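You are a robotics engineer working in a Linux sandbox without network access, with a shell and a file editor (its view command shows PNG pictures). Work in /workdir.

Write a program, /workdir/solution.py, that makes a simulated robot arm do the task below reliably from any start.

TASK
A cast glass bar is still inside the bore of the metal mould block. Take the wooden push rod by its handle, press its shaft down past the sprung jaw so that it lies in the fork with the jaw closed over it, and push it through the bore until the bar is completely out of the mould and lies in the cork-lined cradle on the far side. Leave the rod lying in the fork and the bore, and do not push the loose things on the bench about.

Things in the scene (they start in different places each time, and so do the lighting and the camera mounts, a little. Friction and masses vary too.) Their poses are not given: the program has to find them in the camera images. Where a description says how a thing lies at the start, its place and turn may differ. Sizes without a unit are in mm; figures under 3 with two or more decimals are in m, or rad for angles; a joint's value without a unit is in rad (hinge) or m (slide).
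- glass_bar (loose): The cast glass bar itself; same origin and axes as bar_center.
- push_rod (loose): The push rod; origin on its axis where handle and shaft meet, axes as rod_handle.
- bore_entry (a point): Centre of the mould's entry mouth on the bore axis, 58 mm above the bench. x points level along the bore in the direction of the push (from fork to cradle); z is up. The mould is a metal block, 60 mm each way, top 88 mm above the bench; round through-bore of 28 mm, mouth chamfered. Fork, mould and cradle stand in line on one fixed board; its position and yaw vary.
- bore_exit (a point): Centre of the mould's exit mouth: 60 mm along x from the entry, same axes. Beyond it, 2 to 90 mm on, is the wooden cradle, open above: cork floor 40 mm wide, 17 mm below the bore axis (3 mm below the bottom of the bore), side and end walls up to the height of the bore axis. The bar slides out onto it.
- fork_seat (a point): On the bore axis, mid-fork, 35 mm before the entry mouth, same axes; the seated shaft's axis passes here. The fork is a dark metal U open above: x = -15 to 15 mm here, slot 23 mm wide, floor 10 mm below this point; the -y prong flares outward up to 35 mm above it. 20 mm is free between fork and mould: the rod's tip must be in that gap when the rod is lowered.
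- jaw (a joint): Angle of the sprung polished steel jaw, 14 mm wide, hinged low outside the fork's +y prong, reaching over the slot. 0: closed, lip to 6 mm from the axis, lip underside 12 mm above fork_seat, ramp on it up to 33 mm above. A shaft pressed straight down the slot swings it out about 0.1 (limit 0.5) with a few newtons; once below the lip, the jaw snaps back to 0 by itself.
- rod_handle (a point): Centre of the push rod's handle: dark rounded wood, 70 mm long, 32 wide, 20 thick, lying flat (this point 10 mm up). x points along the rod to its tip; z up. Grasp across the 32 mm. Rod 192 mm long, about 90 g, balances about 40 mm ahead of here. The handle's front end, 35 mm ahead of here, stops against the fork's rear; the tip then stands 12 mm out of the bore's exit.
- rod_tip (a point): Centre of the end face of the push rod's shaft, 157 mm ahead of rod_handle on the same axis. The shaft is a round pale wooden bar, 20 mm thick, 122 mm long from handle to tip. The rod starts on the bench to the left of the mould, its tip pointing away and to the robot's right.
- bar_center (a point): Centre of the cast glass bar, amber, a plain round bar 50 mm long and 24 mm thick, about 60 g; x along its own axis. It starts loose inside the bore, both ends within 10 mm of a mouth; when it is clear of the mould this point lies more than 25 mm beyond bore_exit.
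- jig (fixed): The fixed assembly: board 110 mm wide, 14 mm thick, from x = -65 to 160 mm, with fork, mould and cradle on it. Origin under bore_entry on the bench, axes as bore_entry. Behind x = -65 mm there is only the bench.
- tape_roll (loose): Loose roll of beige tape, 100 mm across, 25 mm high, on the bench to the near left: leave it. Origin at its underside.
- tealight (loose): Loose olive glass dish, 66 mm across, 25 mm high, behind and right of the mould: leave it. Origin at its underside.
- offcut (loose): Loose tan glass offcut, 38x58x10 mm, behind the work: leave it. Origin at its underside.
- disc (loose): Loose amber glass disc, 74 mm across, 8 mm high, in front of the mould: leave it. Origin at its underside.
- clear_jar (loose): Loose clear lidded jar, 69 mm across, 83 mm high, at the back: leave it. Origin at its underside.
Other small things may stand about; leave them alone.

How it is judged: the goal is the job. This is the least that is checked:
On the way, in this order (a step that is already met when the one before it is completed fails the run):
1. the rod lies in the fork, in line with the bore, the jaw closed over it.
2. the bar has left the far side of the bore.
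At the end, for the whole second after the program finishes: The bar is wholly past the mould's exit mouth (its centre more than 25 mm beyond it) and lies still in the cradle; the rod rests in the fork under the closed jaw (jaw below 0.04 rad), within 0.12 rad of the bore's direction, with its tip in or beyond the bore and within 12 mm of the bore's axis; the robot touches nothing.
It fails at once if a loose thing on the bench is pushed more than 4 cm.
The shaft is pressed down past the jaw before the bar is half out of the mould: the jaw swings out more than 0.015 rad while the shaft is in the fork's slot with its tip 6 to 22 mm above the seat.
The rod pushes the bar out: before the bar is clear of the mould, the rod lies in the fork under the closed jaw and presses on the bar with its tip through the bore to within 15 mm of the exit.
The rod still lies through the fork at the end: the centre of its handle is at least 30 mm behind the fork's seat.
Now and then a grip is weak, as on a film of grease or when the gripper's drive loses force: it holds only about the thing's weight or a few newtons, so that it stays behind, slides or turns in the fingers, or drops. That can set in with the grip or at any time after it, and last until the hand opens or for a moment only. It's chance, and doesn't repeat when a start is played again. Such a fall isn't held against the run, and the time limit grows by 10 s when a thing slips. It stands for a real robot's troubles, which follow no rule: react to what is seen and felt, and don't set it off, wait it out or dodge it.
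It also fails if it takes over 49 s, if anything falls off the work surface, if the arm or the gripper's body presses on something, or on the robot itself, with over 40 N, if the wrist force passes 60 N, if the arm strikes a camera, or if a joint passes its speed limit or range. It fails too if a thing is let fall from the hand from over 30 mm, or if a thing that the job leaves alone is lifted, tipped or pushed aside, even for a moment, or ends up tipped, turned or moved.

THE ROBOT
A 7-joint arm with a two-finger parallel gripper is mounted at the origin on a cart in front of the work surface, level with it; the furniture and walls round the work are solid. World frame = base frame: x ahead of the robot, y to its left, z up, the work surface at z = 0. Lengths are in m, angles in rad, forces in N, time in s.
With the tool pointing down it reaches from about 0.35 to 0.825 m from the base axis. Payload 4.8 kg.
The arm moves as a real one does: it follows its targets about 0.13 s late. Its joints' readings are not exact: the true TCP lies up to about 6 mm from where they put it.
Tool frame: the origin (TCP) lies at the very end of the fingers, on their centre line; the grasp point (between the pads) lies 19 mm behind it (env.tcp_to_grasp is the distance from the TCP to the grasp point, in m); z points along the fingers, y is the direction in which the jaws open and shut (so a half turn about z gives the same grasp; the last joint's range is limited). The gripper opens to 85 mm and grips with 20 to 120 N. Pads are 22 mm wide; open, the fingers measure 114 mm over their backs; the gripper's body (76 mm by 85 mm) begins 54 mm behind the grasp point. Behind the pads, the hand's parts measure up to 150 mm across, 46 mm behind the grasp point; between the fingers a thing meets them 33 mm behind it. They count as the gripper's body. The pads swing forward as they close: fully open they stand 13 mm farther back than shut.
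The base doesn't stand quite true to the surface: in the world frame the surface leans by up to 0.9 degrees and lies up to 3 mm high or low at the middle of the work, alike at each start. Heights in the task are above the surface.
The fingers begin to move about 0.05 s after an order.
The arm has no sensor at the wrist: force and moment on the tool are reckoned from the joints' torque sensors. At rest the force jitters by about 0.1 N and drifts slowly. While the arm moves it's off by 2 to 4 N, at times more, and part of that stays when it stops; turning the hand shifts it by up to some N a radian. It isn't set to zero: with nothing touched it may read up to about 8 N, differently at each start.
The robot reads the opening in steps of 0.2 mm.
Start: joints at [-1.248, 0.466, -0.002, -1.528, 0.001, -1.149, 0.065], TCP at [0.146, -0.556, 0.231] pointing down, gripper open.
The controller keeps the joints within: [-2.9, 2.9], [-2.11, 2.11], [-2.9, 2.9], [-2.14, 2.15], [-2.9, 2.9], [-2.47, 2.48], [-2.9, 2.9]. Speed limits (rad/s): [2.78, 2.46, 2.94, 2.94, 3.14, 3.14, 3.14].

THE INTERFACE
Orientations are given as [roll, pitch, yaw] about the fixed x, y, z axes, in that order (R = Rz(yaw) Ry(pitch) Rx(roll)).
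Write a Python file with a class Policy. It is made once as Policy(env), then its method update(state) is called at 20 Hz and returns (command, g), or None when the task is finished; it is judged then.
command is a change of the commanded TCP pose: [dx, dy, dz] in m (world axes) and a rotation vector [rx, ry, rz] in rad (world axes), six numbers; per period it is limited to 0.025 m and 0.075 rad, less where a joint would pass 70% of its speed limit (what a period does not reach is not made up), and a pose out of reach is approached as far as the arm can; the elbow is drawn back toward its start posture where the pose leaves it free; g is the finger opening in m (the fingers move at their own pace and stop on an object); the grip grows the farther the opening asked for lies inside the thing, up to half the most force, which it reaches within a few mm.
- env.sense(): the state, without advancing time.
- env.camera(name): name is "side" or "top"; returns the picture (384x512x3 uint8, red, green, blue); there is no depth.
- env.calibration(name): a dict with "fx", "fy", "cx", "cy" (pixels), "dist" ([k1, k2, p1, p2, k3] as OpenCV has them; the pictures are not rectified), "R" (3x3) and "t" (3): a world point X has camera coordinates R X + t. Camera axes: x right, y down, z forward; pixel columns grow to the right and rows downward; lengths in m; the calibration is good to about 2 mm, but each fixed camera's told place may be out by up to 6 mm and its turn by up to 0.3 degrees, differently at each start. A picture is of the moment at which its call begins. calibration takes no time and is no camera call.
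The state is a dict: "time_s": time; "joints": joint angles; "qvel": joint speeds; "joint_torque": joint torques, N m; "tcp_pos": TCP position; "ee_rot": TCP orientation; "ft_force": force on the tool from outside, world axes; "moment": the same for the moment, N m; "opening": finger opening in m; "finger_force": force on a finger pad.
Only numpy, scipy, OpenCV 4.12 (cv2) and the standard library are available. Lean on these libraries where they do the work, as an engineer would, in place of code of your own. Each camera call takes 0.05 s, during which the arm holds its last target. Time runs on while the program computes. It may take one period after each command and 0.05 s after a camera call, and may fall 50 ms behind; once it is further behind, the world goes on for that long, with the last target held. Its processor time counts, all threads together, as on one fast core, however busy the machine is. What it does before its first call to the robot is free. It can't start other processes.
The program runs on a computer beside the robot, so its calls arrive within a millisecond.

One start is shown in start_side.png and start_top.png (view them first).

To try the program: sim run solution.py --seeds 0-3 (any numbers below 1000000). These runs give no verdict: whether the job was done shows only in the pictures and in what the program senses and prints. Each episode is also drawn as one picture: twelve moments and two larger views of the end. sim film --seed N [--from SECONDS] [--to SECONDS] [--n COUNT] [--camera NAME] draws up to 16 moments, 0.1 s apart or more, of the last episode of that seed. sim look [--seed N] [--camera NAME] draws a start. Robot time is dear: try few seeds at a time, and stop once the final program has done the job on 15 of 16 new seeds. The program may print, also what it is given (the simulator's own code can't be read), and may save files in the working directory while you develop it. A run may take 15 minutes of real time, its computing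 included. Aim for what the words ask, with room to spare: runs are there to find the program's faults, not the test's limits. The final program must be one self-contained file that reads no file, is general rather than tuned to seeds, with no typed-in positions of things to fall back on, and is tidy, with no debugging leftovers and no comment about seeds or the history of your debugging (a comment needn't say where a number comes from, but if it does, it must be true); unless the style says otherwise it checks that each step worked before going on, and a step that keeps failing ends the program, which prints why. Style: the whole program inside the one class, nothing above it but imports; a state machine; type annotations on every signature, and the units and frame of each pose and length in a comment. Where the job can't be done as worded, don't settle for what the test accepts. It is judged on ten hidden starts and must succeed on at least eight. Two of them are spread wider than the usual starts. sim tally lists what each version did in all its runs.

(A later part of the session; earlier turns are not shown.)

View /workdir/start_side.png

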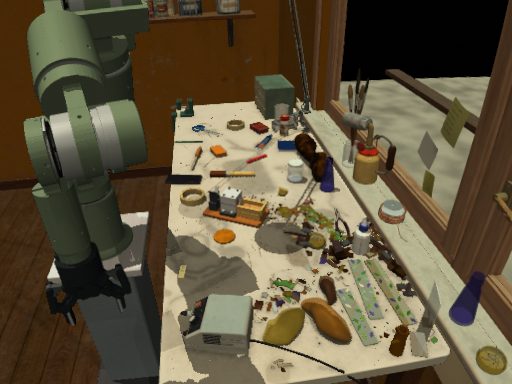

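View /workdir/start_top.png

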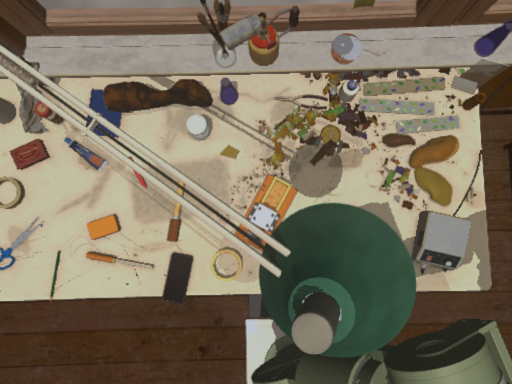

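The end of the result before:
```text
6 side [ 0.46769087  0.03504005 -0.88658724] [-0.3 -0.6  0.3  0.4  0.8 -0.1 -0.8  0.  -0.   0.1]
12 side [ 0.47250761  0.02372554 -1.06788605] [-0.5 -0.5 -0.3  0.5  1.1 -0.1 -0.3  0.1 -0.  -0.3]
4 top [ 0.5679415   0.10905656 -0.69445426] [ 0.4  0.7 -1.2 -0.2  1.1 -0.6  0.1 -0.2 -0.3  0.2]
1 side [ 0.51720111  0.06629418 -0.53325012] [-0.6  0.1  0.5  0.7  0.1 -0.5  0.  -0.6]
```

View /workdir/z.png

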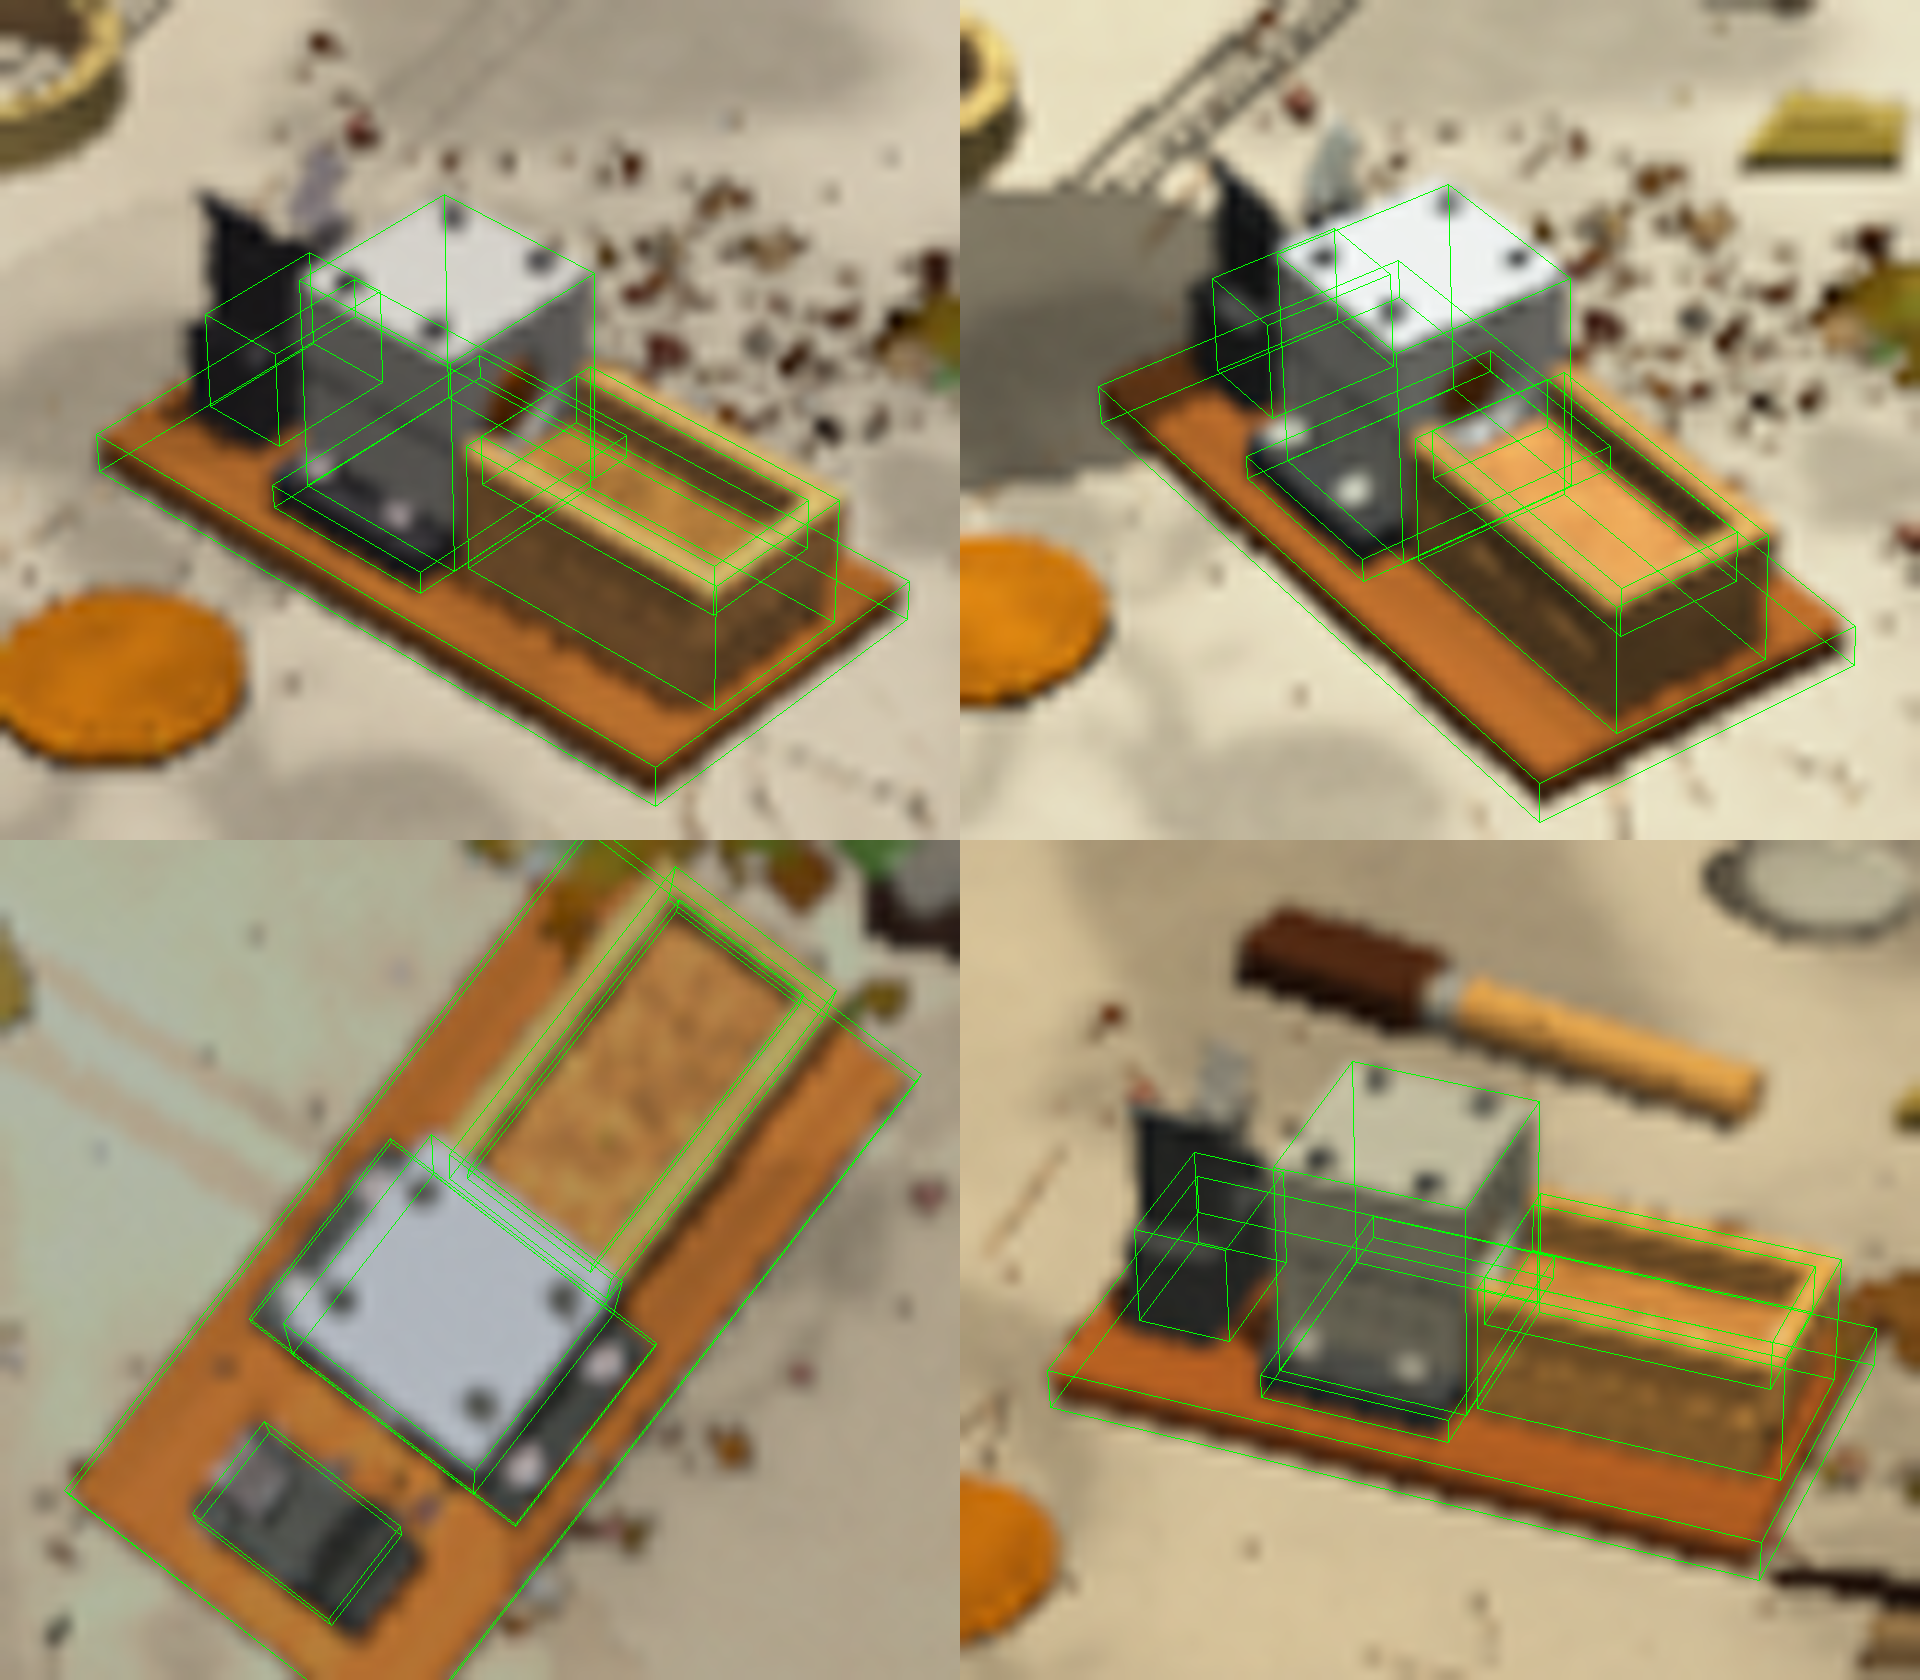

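```bash
cd /workdir; cat > vis.py <<'E'
from typing import Any, Callable, Generator, Optional

import cv2
import numpy as np
from scipy import ndimage, optimize
from scipy.spatial.transform import Rotation


class Policy:
    # Jig parts as boxes (x0, x1, y0, y1, z0, z1) in m, jig frame.
    BOARD = (-0.065, 0.160, -0.055, 0.055, 0.0, 0.014)
    MOULD = (0.0, 0.060, -0.030, 0.030, 0.014, 0.088)
    CRADLE = (0.062, 0.157, -0.028, 0.028, 0.014, 0.058)
    FORK = (-0.050, -0.020, -0.028, 0.022, 0.014, 0.048)
    PRONG = (-0.050, -0.020, -0.024, -0.012, 0.048, 0.092)
    SOLIDS = np.array([BOARD, MOULD, CRADLE, FORK, PRONG])
    ZOOM = 2
    WOOD, PLAIN, DARK, BROWN, PALE = range(5)

    def __init__(self, env):
        self.env = env
        self.cams = {n: self._camera_model(n) for n in ("side", "top")}

    def _camera_model(self, name: str) -> dict:
        c = self.env.calibration(name)
        K = np.array([[c["fx"], 0, c["cx"]], [0, c["fy"], c["cy"]], [0, 0, 1]])
        R, t = np.asarray(c["R"]), np.asarray(c["t"])
        # Crop
        corners = np.array([[x, y, z] for x in (0.2, 0.85) for y in (-0.25, 0.55) for z in (0, 0.15)])
        Kz = np.diag([self.ZOOM, self.ZOOM, 1.0]) @ K
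        uv = self._project({"P": Kz @ np.c_[R, t]}, corners)
        Kz[:2, 2] -= uv.min(0)
        size = tuple(int(n) for n in np.ptp(uv, axis=0))
        maps = cv2.initUndistortRectifyMap(K, np.asarray(c["dist"]), None, Kz, size, cv2.CV_32FC1)
        return {"P": Kz @ np.c_[R, t], "eye": -R.T @ t, "maps": maps}

    def _view(self, name: str) -> dict:
        cam = self.cams[name]
        rgb = cv2.remap(self.env.camera(name), *cam["maps"], cv2.INTER_CUBIC).astype(np.float32)
        if "white" not in cam:
            bench = self._sample(rgb, self._project(cam, self._grid((0.35, 0.75), (-0.1, 0.45), (0, 0), 0.01))[None])[0]
            level = bench.sum(1)
            cam["white"] = np.median(bench[level > np.median(level)], axis=0)
        rgb /= cam["white"]
        red, green, blue = cv2.split(cv2.log(rgb + 0.03))
        def ramp(x, a, b): return np.clip((x - a) / (b - a), 0, 1)
        wood = ramp(red - blue, 0.2, 0.5) * ramp(red - green, -0.05, 0.08)
        dark = ramp(green, -0.7, -1.1)
        brown = wood * dark * ramp(red - green, 0.2, 0.4)
        pale = wood * ramp(red - green, 0.55, 0.4)
        return {**cam, "rgb": rgb, "classes": [wood, 1 - wood, dark * (1 - wood), brown, pale]}

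    @staticmethod
    def _project(cam, points):
        h = points @ cam["P"][:, :3].T + cam["P"][:, 3]
        return h[..., :2] / h[..., 2:]

    @staticmethod
    def _sample(image, uv):
        return cv2.remap(image, uv.astype(np.float32), None, cv2.INTER_LINEAR)

    @staticmethod
    def _grid(xs, ys, zs, step):
        axes = [np.linspace(a, b, int(round(abs(b - a) / step)) + 1) for a, b in (xs, ys, zs)]
        return np.stack(np.meshgrid(*axes, indexing="ij"), -1).reshape(-1, 3)

    @staticmethod
    def _rot(yaw, pitch=0.0):
        return Rotation.from_euler("ZY", [yaw, pitch]).as_matrix()

    def _place(self, pose, points):
        return points @ self._rot(*pose[3:]).T + pose[:3]

    def _local(self, pose, points):
        return (points - pose[:3]) @ self._rot(*pose[3:])

    def _unhidden(self, view, jig, points):
        start = self._local(jig, points)[:, None]
        ray = self._local(jig, view["eye"]) - start
        ray /= np.linalg.norm(ray, axis=-1, keepdims=True)
        a, b = (self.SOLIDS[:, 0::2] - start) / ray, (self.SOLIDS[:, 1::2] - start) / ray
        enter, leave = np.maximum(np.minimum(a, b).max(-1), 0), np.maximum(a, b).min(-1)
        return ~(leave - enter > 0.002).any(1)

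    def _jig_patches(self):
        g = self._grid
        board = np.r_[g((-0.058, 0.153), (-0.049, -0.049), (0.014, 0.014), 0.015), g((-0.058, 0.153), (0.049, 0.049), (0.014, 0.014), 0.015), g((-0.058, -0.058), (-0.035, 0.035), (0.014, 0.014), 0.015)]
        around = np.r_[g((-0.065, 0.16), (-0.065, -0.065), (0, 0), 0.025), g((-0.065, 0.16), (0.07, 0.07), (0.014, 0.014), 0.025),
                       g((-0.078, -0.078), (-0.05, 0.05), (0.01, 0.01), 0.025), g((0.172, 0.172), (-0.05, 0.05), (0, 0), 0.025)]
        mould = np.r_[g((0.006, 0.054), (-0.024, 0.024), (0.088, 0.088), 0.024), g((0.006, 0.054), (-0.03, -0.03), (0.03, 0.07), 0.024)]
        return [(board, self.WOOD, 1), (g((0.07, 0.15), (-0.022, 0.022), (0.058, 0.058), 0.022), self.PALE, 1),
                (mould, self.PLAIN, 1), (g((-0.043, -0.027), (-0.028, -0.028), (0.022, 0.07), 0.016), self.DARK, 0.5), (around, self.PLAIN, 1)]

    def _rod_patches(self):
        g = self._grid
        flank = np.r_[g((-0.03, 0.15), (-0.033, -0.033), (0, 0), 0.03), g((-0.03, 0.15), (0.033, 0.033), (0, 0), 0.03), [[-0.05, 0, 0], [0.172, 0, 0], [0.041, 0, 0]]]
        return [(g((-0.026, 0.026), (-0.007, 0.007), (0.005, 0.005), 0.013), self.BROWN, 1),
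                (g((0.055, 0.151), (0, 0), (0, 0), 0.012), self.PALE, 1), (flank, self.PLAIN, 1)]

    def _colour_scores(self, view, patches, origins, rot):
        P = view["P"].astype(np.float32)
        base = origins.astype(np.float32) @ P[:, :3].T + P[:, 3]
        total = 0
        for points, kind, weight in patches:
            u, v, w = (base.T[:, None] + (P[:, :3] @ rot @ points.T).astype(np.float32)[..., None])
            total = total + weight * cv2.remap(view["classes"][kind], u / w, v / w, cv2.INTER_LINEAR).mean(0)
        return total / sum(p[2] for p in patches)

    def _search(self, view, patches, centre, reach, step, turns):
        origins = self._grid((-reach, reach), (-reach, reach), (0, 0), step) + centre[:3]
        scores = np.array([self._colour_scores(view, patches, origins, self._rot(centre[3] + t, centre[4])) for t in turns])
        i, j = np.unravel_index(scores.argmax(), scores.shape)
        return np.r_[origins[j], centre[3] + turns[i], centre[4]], float(scores[i, j])

    def _segments(self, lines, step=0.004):
        points, tangents = [], []
        for a, b in np.array(lines):
            n = max(int(np.linalg.norm(b - a) / step), 3)
            points.append(np.linspace(a, b, n + 2)[1:-1])
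            tangents.append(np.tile((b - a) / np.linalg.norm(b - a), (n, 1)))
        return np.vstack(points), np.vstack(tangents)

    def _jig_edges(self):
        lines = []
        for x0, x1, y0, y1, _, z in (self.BOARD, self.MOULD, self.CRADLE):
            c = [(x0, y0, z), (x1, y0, z), (x1, y1, z), (x0, y1, z)]
            lines += list(zip(c, c[1:] + c[:1]))
        x0, x1, y0, y1, z0, z1 = self.MOULD
        lines += [((x, y0, 0.025), (x, y0, z1)) for x in (x0, x1)]
        return self._segments(lines)

    def _rod_edges(self, view, rod):
        eye = self._local(rod, view["eye"])
        side = np.cross([1, 0, 0], eye); side /= np.linalg.norm(side)
        up = np.cross(side, [1, 0, 0])
        x = np.array([1.0, 0, 0])
        lines = [(0.052 * x + s * 0.01 * side, 0.155 * x + s * 0.01 * side) for s in (-1, 1)]
        def arc(at, facing):
            ring = [at * x + 0.01 * (np.sin(a) * side + facing * np.cos(a) * up) for a in np.linspace(-0.9, 0.9, 4)]
            return list(zip(ring, ring[1:]))
        lines += arc(0.157, -np.sign(eye[0] - 0.157)) + arc(0.047, 1)
        corner = np.array([0, 0.009, 0.003]) * np.sign(side) + 0.007 * side
        lines += [(-0.03 * x + s * corner, 0.03 * x + s * corner) for s in (-1, 1)]
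        z = 0.008
        lines += [((-0.035, -0.012, z), (-0.035, 0.012, z))] * 2
        return self._segments(lines)

    def _contrast(self, view, pose, points, tangents):
        uv = self._project(view, self._place(pose, np.stack([points, points + 0.001 * tangents])))
        normal = (uv[1] - uv[0])[:, ::-1] * [1, -1]
        normal *= 0.6 * self.ZOOM / np.linalg.norm(normal, axis=1, keepdims=True)
        a, b = self._sample(view["rgb"], np.stack([uv[0] + normal, uv[0] - normal]))
        d = np.linalg.norm(a - b, axis=1)
        return d / (d + 0.4)

    def _refine(self, view, pose, edges, free, jig=None):
        points, tangents = edges
        seen = self._unhidden(view, pose if jig is None else jig, self._place(pose, points))
        points, tangents = points[seen], tangents[seen]
        def cost(q): return -float(self._contrast(view, pose + q @ free, points, tangents).mean())
        n = len(free)
        best = optimize.minimize(cost, np.zeros(n), method="Nelder-Mead", options={"initial_simplex": np.r_[np.zeros((1, n)), np.eye(n)], "xatol": 0.05, "fatol": 1e-3})
        return pose + best.x @ free, -best.fun
    FLAT = np.array([[0.002, 0, 0, 0, 0], [0, 0.002, 0, 0, 0], [0, 0, 0, 0.02, 0]])

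    def _find_jig(self, view, start=None):
        patches = self._jig_patches()
        if start is None:
            start, _ = self._search(view, patches, np.array([0.55, 0.1, 0, 0, 0]), 0.27, 0.012, np.arange(-np.pi, np.pi, 0.15))
        patches = [(p[self._unhidden(view, start, self._place(start, p))], k, w) for p, k, w in patches]
        patches = [p for p in patches if len(p[0])]
        pose, score = self._search(view, patches, start, 0.024, 0.002, np.linspace(-0.2, 0.2, 17))
        p2, e = self._refine(view, pose, self._jig_edges(), self.FLAT)
        return p2, score, e, pose

    def _find_rod(self, view, jig, start=None):
        patches = self._rod_patches()
        if start is None:
            start, _ = self._search(view, patches, np.array([0.52, 0.25, 0.01, 0, 0]), 0.25, 0.01, np.arange(-np.pi, np.pi, 0.1))
        patches = [(p[self._unhidden(view, jig, self._place(start, p))], k, w) for p, k, w in patches]
        patches = [p for p in patches if len(p[0])]
        pose, score = self._search(view, patches, start, 0.024, 0.002, np.linspace(-0.16, 0.16, 17))
        p2, e = self._refine(view, pose, self._rod_edges(view, pose), self.FLAT, jig)
        return p2, score, e, pose
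E
cat > tv.py <<'E'
import pickle,cv2,numpy as np,time,sys
from vis import Policy
np.set_printoptions(precision=1,suppress=True,linewidth=200)
cv2.setNumThreads(1)
class Env:
    def __init__(s,k): s.d=pickle.load(open(f'data/s{k}.pkl','rb'))
    def camera(s,n): return s.d[n][0]
    def calibration(s,n): return s.d[n][1]
def draw(p,v,items,c,k=3,r=80):
    m=p._project(v,c).astype(int)-r
    o=cv2.warpAffine(np.clip(v['rgb'][...,::-1]*200,0,255).astype(np.uint8),np.array([[k,0,-k*m[0]],[0,k,-k*m[1]]],float),(2*r*k,2*r*k),flags=cv2.INTER_CUBIC)
    for X in items:
        for u in (p._project(v,X)-m)*k: cv2.circle(o,tuple(np.round(u).astype(int)),1,(0,255,0),-1)
    return o
if __name__=='__main__':
  ims={'side':[],'top':[]}
  for s in range(16):
    p=Policy(Env(s));t=time.time();S=p._view('side');T=p._view('top');t1=time.time()
    j,js,je,j0=p._find_jig(S);jt,jts,jte,_=p._find_jig(T,j);t2=time.time()
    r,rs,re,r0=p._find_rod(S,j);rt,rts,rte,_=p._find_rod(T,jt,r);t3=time.time()
    f=lambda a:(a*1e3)[[0,1,3]]
    print(s,'jig',f(j),f(j-j0),'%.2f %.2f'%(js,je),f(jt-j),'%.2f %.2f'%(jts,jte),'| rod',f(r),f(r-r0),'%.2f %.2f'%(rs,re),f(rt-r),'%.2f %.2f'%(rts,rte),'t %.2f %.2f %.2f'%(t1-t,t2-t1,t3-t2))
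    for n,v,a,b in(('side',S,j,r),('top',T,jt,rt)):
        X=p._place(a,p._jig_edges()[0]);X=X[p._unhidden(v,a,X)]
        ims[n].append(draw(p,v,[X,p._place(b,p._rod_edges(v,b)[0])],(j[:3]+r[:3])/2+[.04,-.04,.02],r=80 if n=='side' else 120,k=3 if n=='side' else 2))
  for n in ims: cv2.imwrite(f'm_{n}.png',np.vstack([np.hstack(ims[n][i:i+4]) for i in range(0,16,4)]))
E
OMP_NUM_THREADS=1 python3 tv.py
```

View /workdir/m_side.png

```text
0 jig [  544.3   179.9 -1101.8] [-5.7 -0.1 39.8] 0.96 0.43 [5.8 5.4 7.4] 0.87 0.49 | rod [  461.8   452.6 -1294.5] [  1.8   0.6 -52.9] 1.00 0.55 [ 8.8 -9.7 25. ] 0.96 0.46 t 0.05 0.16 0.10
1 jig [ 516.1   64.4 -541.6] [ -1.9  -3.6 125. ] 0.99 0.45 [-7.1 20.  13.8] 0.92 0.50 | rod [ 554.3  266.9 -718.3] [ 2.3 -3.1 43.2] 1.00 0.54 [-8.1 16.7 37.7] 0.87 0.45 t 0.03 0.16 0.10
2 jig [  567.7    32.6 -1103.7] [-2.3 10.6 12.9] 0.94 0.35 [-4.9 -6.8 64.1] 0.97 0.49 | rod [  485.5   469.6 -1122. ] [  1.5  -0.4 -20.4] 1.00 0.47 [  5.3 -16.    1.5] 0.92 0.43 t 0.08 0.16 0.10
3 jig [ 453.2  159.4 -767. ] [-2.8  5.4 -0.4] 0.98 0.44 [-4.2  8.5 14.7] 0.84 0.47 | rod [ 481.2  400.3 -425.2] [ 3.2 -3.7 36.3] 1.00 0.53 [-4.1  7.7 15.9] 0.83 0.41 t 0.02 0.16 0.10
4 jig [ 570.4   99.4 -701.8] [-1.6  3.4 64.8] 0.97 0.45 [-3.   9.7 14. ] 0.99 0.49 | rod [ 456.9  324.  -387.6] [ 2.9 -2.  14. ] 0.95 0.44 [ -1.9   2.3 -39.5] 0.86 0.41 t 0.03 0.16 0.10
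5 jig [ 577.9  134.  -943.3] [-2.1 -4.  98.3] 0.97 0.48 [0.7 1.  8.3] 0.93 0.49 | rod [ 413.8  497.1 -911.4] [  5.8  -4.9 -69.9] 1.00 0.56 [  3.  -11.3  27.5] 1.00 0.51 t 0.17 0.17 0.10
6 jig [ 467.    34.4 -880.1] [-5.   4.4 61.5] 0.98 0.49 [-4.4 -2.2  6.5] 0.81 0.34 | rod [ 466.5  469.7 -740.9] [ 2.5 -4.3 40.7] 1.00 0.54 [-9.8 -6.2  9.6] 0.77 0.41 t 0.02 0.16 0.10
7 jig [ 624.5   39.9 -964.2] [ 2.5  3.9 27.4] 0.94 0.42 [6.3 4.5 4. ] 0.91 0.46 | rod [ 505.8  469.3 -796.9] [  3.8  -2.7 -75.3] 0.99 0.52 [ 5.  -1.9 19.5] 0.88 0.42 t 0.02 0.16 0.10
8 jig [ 512.3  121.7 -640.1] [ -7.7   3.7 101.4] 0.98 0.45 [-0.1 11.4 11.6] 0.86 0.49 | rod [ 431.   372.9 -800.6] [  5.   -3.1 -39. ] 0.88 0.49 [-3.1 11.1  8.4] 0.95 0.48 t 0.06 0.17 0.10
9 jig [ 576.9   90.6 -646.9] [-3.1 -1.4 69.7] 0.98 0.44 [13.   3.8 14.4] 0.95 0.50 | rod [ 416.2  420.3 -880.6] [  2.2  -5.7 -79. ] 0.88 0.51 [15.8 -4.6 10.8] 1.00 0.49 t 0.05 0.16 0.10
10 jig [  576.2    76.2 -1019. ] [  4.2   0.2 -27.4] 0.87 0.38 [ 1.2 -1.9  5.8] 0.88 0.50 | rod [  571.9   406.8 -1345.4] [   5.9    2.8 -103.8] 0.67 0.43 [  5.1 -18.1  32.9] 0.65 0.36 t 0.02 0.17 0.10
11 jig [  441.1    -2.  -1112.3] [-4.9  4.  29.3] 0.96 0.33 [-23.4  27.2  19.2] 0.60 0.23 | rod [  497.5   310.5 -1180.5] [-4.5  2.5  1.1] 0.74 0.37 [ -4.  -16.3   6.3] 0.78 0.36 t 0.07 0.16 0.10
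12 jig [  468.4    22.5 -1062.2] [-9.6  2.5 54.4] 0.99 0.47 [ 9.  10.4 11.6] 0.89 0.43 | rod [ 509.3  325.4 -457.4] [ 1.3 -4.6 64.2] 1.00 0.54 [ 6.8  4.3 30. ] 0.79 0.41 t 0.02 0.15 0.10
13 jig [ 582.   135.2 -968.3] [ -0.    5.2 -26.7] 0.95 0.47 [ 6.   5.  15.3] 0.91 0.48 | rod [ 481.8  355.9 -571. ] [  1.8  -6.1 -29.4] 0.96 0.48 [  6.4  -1.2 -26.3] 0.66 0.37 t 0.02 0.15 0.10
14 jig [ 494.5   43.6 -993.8] [-7.5  3.6 47.8] 0.98 0.45 [ 3.9 18.9 -6.6] 0.88 0.39 | rod [  471.    299.9 -1031.3] [  3.    3.9 -29.7] 1.00 0.51 [ 5.1 10.2 22.4] 0.85 0.38 t 0.06 0.16 0.10
15 jig [  475.6   158.2 -1079.7] [-4.4 -1.8 61.9] 0.98 0.46 [-0.2  9.7 10.3] 0.86 0.43 | rod [ 468.9  367.4 -263.3] [ 2.9 -2.6 38.3] 1.00 0.53 [-1.6  6.1 39.1] 0.65 0.40 t 0.02 0.15 0.10
```

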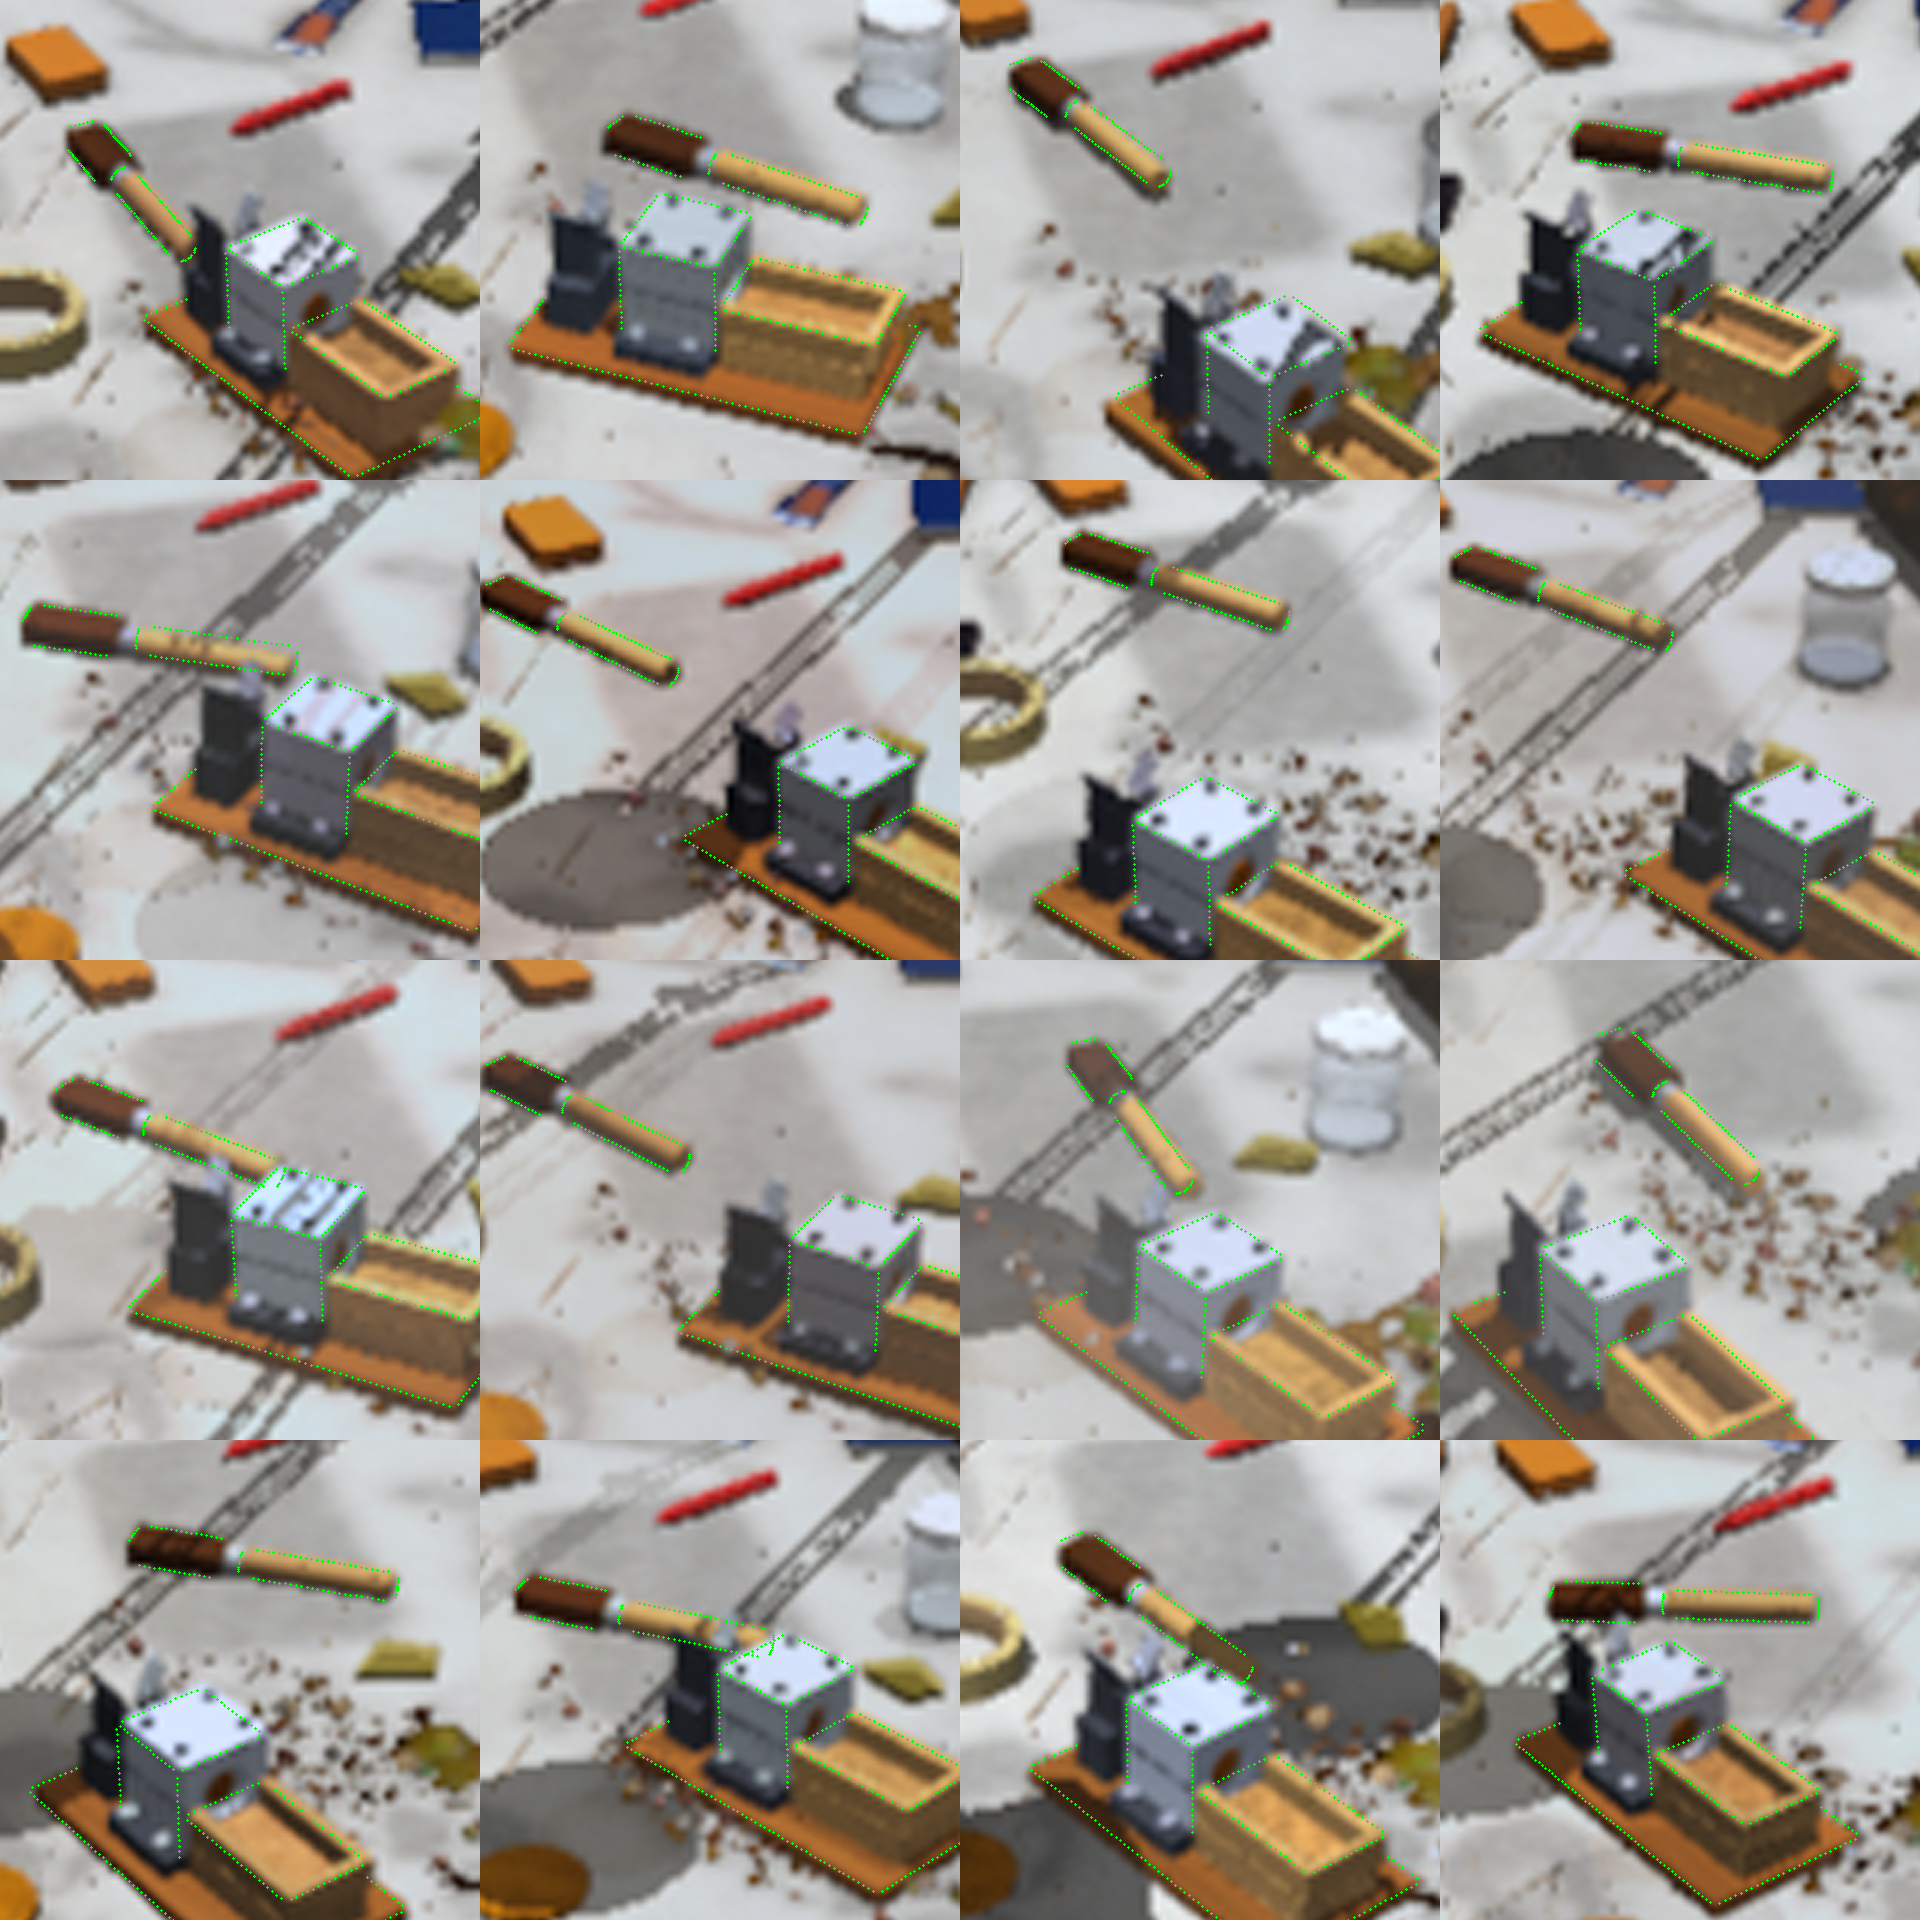

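```bash
cd /workdir; python3 - <<'E'
s=open('vis.py').read()
a=s.index('    def _contrast');b=s.index('    FLAT =')
s=s[:a]+'''    def _refine(self, view, pose, edges, free, jig=None):
        points, tangents = edges
        seen = self._unhidden(view, pose if jig is None else jig, self._place(pose, points))
        points, tangents = points[seen], tangents[seen]
        offsets = np.arange(-16, 16.1, 0.25)
        count = 21 if len(free) < 4 else 11
        steps = np.stack(np.meshgrid(*[np.linspace(-1, 1, count)] * len(free)), -1).reshape(-1, len(free))
        for scale in (1.0, 0.2):
            uv = self._project(view, self._place(pose, points))
            normal = (self._project(view, self._place(pose, points + 0.001 * tangents)) - uv)[:, ::-1] * [1, -1]
            normal /= np.linalg.norm(normal, axis=1, keepdims=True)
            strip = self._sample(view["rgb"], uv[:, None] + offsets[:, None] * normal[:, None])
            d = np.linalg.norm(strip[:, 10:] - strip[:, :-10], axis=2)
            d = d / (d + 0.4)
            shift = np.array([((self._project(view, self._place(pose + scale * f, points)) - uv) * normal).sum(1) for f in free])
            cols = (4 * steps).astype(np.float32) @ shift.astype(np.float32) + np.float32((d.shape[1] - 1) / 2)
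            rows = np.tile(np.arange(len(points), dtype=np.float32), (len(steps), 1))
            scores = cv2.remap(d, cols, rows, cv2.INTER_LINEAR).mean(1)
            pose = pose + scale * steps[scores.argmax()] @ free
        return pose, float(scores.max())
'''+s[b:]
s=s.replace("[[0.002, 0, 0, 0, 0], [0, 0.002, 0, 0, 0], [0, 0, 0, 0.02, 0]]","[[0.012, 0, 0, 0, 0], [0, 0.014, 0, 0, 0], [0, 0, 0, 0.14, 0]]")
s=s.replace('''        rgb /= cam["white"]
''','''            cam["black"] = np.percentile(rgb[::3, ::3].min(2), 0.5)
        rgb = np.maximum(rgb - cam["black"], 0) / (cam["white"] - cam["black"])
''').replace("rgb + 0.03","rgb + 0.05")
open('vis.py','w').write(s)
E
OMP_NUM_THREADS=1 python3 tv.py
cat > exp1_body.py <<'E'

Base=Policy
class Policy(Base):
    def __init__(s,env):
        super().__init__(env); s.log=[]; s.pics=[]; s.g=0.07; s.gen=s.run(); s.tag=''
        s.st=env.sense(); s.cmd=s.pose()
    def pose(s):
        R=Rotation.from_euler('xyz',s.st['ee_rot'])*Rotation.from_euler('x',np.pi)
        return np.r_[s.st['tcp_pos'],R.as_euler('ZYX')[:2]]
    def update(s,st):
        s.st=st
        try: t=next(s.gen)
        except StopIteration:
            import pickle; pickle.dump((s.log,s.pics,{n:s.env.calibration(n) for n in('side','top')}),open('data/e%d.pkl'%(abs(s.env.calibration('top')['t'][0])*1e7),'wb')); print(abs(s.env.calibration('top')['t'][0])*1e7); return None
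        s.log.append((s.tag,st,s.cmd.copy(),s.pose()))
        rv=Rotation.from_matrix(s._rot(*t[3:])@s._rot(*s.cmd[3:]).T).as_rotvec()
        d=np.r_[t[:3]-s.cmd[:3],rv]; s.cmd=t.copy(); return d,s.g
    def move(s,goal,v=0.25,polar=False):
        a=s.cmd.copy();goal=np.array(goal,float)
        T=max(1.5*np.linalg.norm(goal[:3]-a[:3])*(1.25 if polar else 1)/v,1.5*abs(goal[3]-a[3])/1.0,0.3);n=int(T*20)+1
        f=lambda p:np.r_[np.hypot(*p[:2]),np.arctan2(p[1],p[0]),p[2:]]
        for u in np.linspace(0,1,n+1)[1:]:
            u=u*u*(3-2*u)
            if polar:
                q=f(a)+(f(goal)-f(a))*u; yield np.r_[q[0]*np.cos(q[1]),q[0]*np.sin(q[1]),q[2:]]
            else: yield a+(goal-a)*u
    def wait(s,t):
        for _ in range(int(t*20)): yield s.cmd
    def pic(s): s.pics.append((s.tag,s.pose(),s.env.camera('side'),s.env.camera('top')))
    def down(s,v,thr,maxd):
        F=[]
        for i in range(int(maxd/v*20)):
            yield s.cmd-[0,0,v/20,0,0]
            F.append(s.st['ft_force'][2])
            if i>10 and F[-1]-np.median(F[6:11])>thr: return
    def run(s):
        S=s._view('side');T=s._view('top')
        j=s._find_jig(S)[0];r=s._find_rod(S,j)[0];rt=s._find_rod(T,j,r)[0];jt=s._find_jig(T,j)[0]
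        print(j,jt,r,rt)
        h=np.r_[s._place(rt,np.array([0.014,0,0]))[:2],0.2,rt[3],0]
        s.tag='go';yield from s.move(h,0.45,True);h[2]=0.02
        yield from s.move(h);yield from s.wait(.3)
        s.tag='touch';yield from s.down(0.02,8,0.04);yield from s.wait(.5)
        h=s.cmd.copy();h[2]=s.pose()[2]+0.010
        s.tag='up';yield from s.move(h);s.g=0;s.tag='close';yield from s.wait(1.2);s.pic()
        z0=h[2];h[2]+=0.105;s.tag='lift';yield from s.move(h);yield from s.wait(.4);s.pic()
        k=np.r_[s._place(jt,np.array([-0.143+0.012,0,0]))[:2],h[2],jt[3],0]
        s.tag='carry';yield from s.move(k);yield from s.wait(.4);s.pic()
        s.tag='mtouch';yield from s.down(0.012,4,0.03);yield from s.wait(.5);s.pic()
        s.tag='mup';k[2]=s.cmd[2]+0.008;yield from s.move(k);yield from s.wait(.4);s.pic()
        k[:2]=s._place(jt,np.array([-0.143-0.010,0,0]))[:2]
        s.tag='back';yield from s.move(k);yield from s.wait(.4);s.pic()
        s.tag='press';yield from s.down(0.015,10,0.052);yield from s.wait(.5);s.pic()
E
cat vis.py exp1_body.py > exp1.py; sim run exp1.py --seeds 4-5
```

```text
0 jig [  544.    180.  -1099.6] [-6.  0. 42.] 0.96 0.45 [6.  5.1 5.4] 0.87 0.50 | rod [  461.9   451.4 -1292. ] [  1.9  -0.6 -50.4] 1.00 0.56 [ 8.9 -8.8 16.8] 0.96 0.47 t 0.04 1.56 0.12
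1 jig [ 516.1   64.4 -540.6] [ -1.9  -3.6 126. ] 0.99 0.46 [-7.2 20.4  8.8] 0.91 0.51 | rod [ 554.4  267.2 -719.6] [ 2.4 -2.8 42. ] 1.00 0.55 [-8.6 16.6 39.2] 0.87 0.45 t 0.03 0.23 0.13
2 jig [  560.6    28.2 -1046.6] [-9.4  6.2 70. ] 0.94 0.43 [ 1.8 -2.   8.4] 0.96 0.51 | rod [  485.7   467.2 -1222. ] [   1.7   -2.8 -120.4] 1.00 0.50 [  4.7 -14.   54.8] 0.90 0.46 t 0.03 0.31 0.12
3 jig [ 453.1  159.9 -766.6] [-2.9  5.9  0. ] 0.98 0.45 [-4.   8.1 14.4] 0.84 0.48 | rod [ 481.6  399.8 -419.6] [ 3.6 -4.2 42. ] 1.00 0.54 [-4.2  8.2  7.2] 0.82 0.42 t 0.03 0.34 0.12
4 jig [ 570.3   99.6 -702.2] [-1.7  7.6 64.4] 0.96 0.48 [-2.7  9.8 11.2] 0.98 0.50 | rod [ 457.2  322.4 -471.6] [  1.2  -5.6 -70. ] 1.00 0.52 [-1.1  3.6 12. ] 0.83 0.43 t 0.03 0.24 0.12
5 jig [ 577.8  134.1 -943.6] [-2.2 -3.9 98. ] 0.97 0.49 [1.  0.8 5.6] 0.92 0.50 | rod [ 413.6  496.7 -909.2] [  3.6  -5.3 -47.6] 1.00 0.57 [  3.  -10.9  26. ] 1.00 0.52 t 0.03 0.25 0.12
6 jig [ 467.    34.5 -880. ] [-5.   4.5 61.6] 0.98 0.50 [-4.5 -2.5  8.4] 0.84 0.37 | rod [ 466.4  469.8 -739.6] [ 2.4 -4.2 42. ] 1.00 0.55 [-6.5 -9.2  8.8] 0.88 0.45 t 0.03 0.23 0.12
7 jig [ 624.6   39.3 -960.4] [-3.4  5.3 81.2] 0.95 0.43 [ 6.2  5.2 -2.2] 0.91 0.47 | rod [ 506.6  469.2 -802.8] [  4.6  -2.8 -81.2] 0.99 0.54 [ 4.5 -1.9 22.4] 0.87 0.42 t 0.03 0.33 0.12
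8 jig [ 512.4  121.4 -640.6] [ -9.6   1.4 126. ] 0.98 0.48 [-0.2 11.7 11.8] 0.86 0.50 | rod [ 431.3  372.6 -794.4] [  5.3  -3.4 -72.8] 1.00 0.53 [-3.5 11.1  3.2] 0.93 0.49 t 0.03 0.29 0.12
9 jig [ 576.9   90.6 -644.6] [ -3.1   0.6 -28. ] 0.98 0.48 [12.8  3.8 14.4] 0.94 0.51 | rod [ 416.9  420.2 -887.2] [ 2.9 -7.8 -5.6] 0.99 0.54 [15.2 -4.8 16.4] 1.00 0.50 t 0.03 0.34 0.13
10 jig [  576.2    76.4 -1019.4] [ 2.2 -3.6 -2.8] 0.88 0.42 [ 1.2 -2.2  6.4] 0.90 0.53 | rod [  574.5   397.4 -1340.8] [  0.5 -10.6 -39.2] 0.78 0.49 [ 2.4 -8.6 29.6] 0.75 0.39 t 0.03 0.23 0.13
11 jig [  440.7    -1.8 -1113.6] [-5.3  4.2 28. ] 0.99 0.36 [-23.   27.4  22.4] 0.60 0.23 | rod [  500.8   301.5 -1321.2] [  -1.2   -4.5 -159.6] 0.95 0.42 [-18.7 -18.4 143.2] 0.78 0.37 t 0.03 0.28 0.12
12 jig [  472.7    25.6 -1066.2] [-5.3  5.6 50.4] 0.99 0.50 [4.8 8.1 9. ] 0.89 0.44 | rod [ 509.   325.2 -454.4] [ 1.  -4.8 67.2] 1.00 0.55 [ 7.   4.8 26. ] 0.78 0.42 t 0.03 0.28 0.12
13 jig [ 582.   135.6 -969.6] [  0.    5.6 -28. ] 0.95 0.48 [ 5.7  4.9 16.6] 0.95 0.53 | rod [ 482.2  356.1 -580.8] [  2.2  -5.9 -39.2] 0.96 0.49 [  6.2  -1.5 -19.2] 0.79 0.41 t 0.03 0.36 0.13
14 jig [ 494.3   43.6 -991.2] [-7.7  3.6 50.4] 0.98 0.46 [  5.1  20.4 -28.8] 0.88 0.40 | rod [  474.5   294.6 -1021.2] [  6.5  -1.4 -19.6] 1.00 0.52 [ 1.8 15.2 11.6] 0.84 0.39 t 0.03 0.25 0.13
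15 jig [  475.7   158.3 -1080. ] [-4.3  0.3 61.6] 0.98 0.46 [-0.6  9.4 11.4] 0.89 0.48 | rod [ 468.9  367.2 -259.6] [ 2.9 -2.8 42. ] 1.00 0.54 [-1.6  6.1 34.8] 0.89 0.45 t 0.03 0.24 0.12
seed 4: stopped at 7.58 s: the force at the wrist passed 60 N (7.58 s, 0.43 s of it while the program computed)
  peaks (forces smoothed over 0.04 s; joint_speed as a share of its limit): {'wrist_N': 61.87, 'joint_speed': 0.23}
  printed:
    [ 0.57032     0.09956     0.         -0.70219265  0.        ] [ 0.5676      0.10936     0.         -0.69099265  0.        ] [ 0.4572      0.3224      0.01       -0.47159265  0.        ] [ 0.45608     0.32596     0.01       -0.45959265  0.        ]
seed 5: stopped at 8.13 s: the force at the wrist passed 60 N (8.13 s, 0.42 s of it while the program computed)
  peaks (forces smoothed over 0.04 s; joint_speed as a share of its limit): {'wrist_N': 60.92, 'joint_speed': 0.24}
  printed:
    [ 0.57784     0.13408     0.         -0.94359265  0.        ] [ 0.57888     0.13492     0.         -0.93799265  0.        ] [ 0.4136      0.49668     0.01       -0.90919265  0.        ] [ 0.41664     0.48576     0.01       -0.88319265  0.        ]
seed 4 drawn, picture: /workdir/pics/film_20_4.png
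seed 5 drawn, picture: /workdir/pics/film_20_5.png
2 run
```

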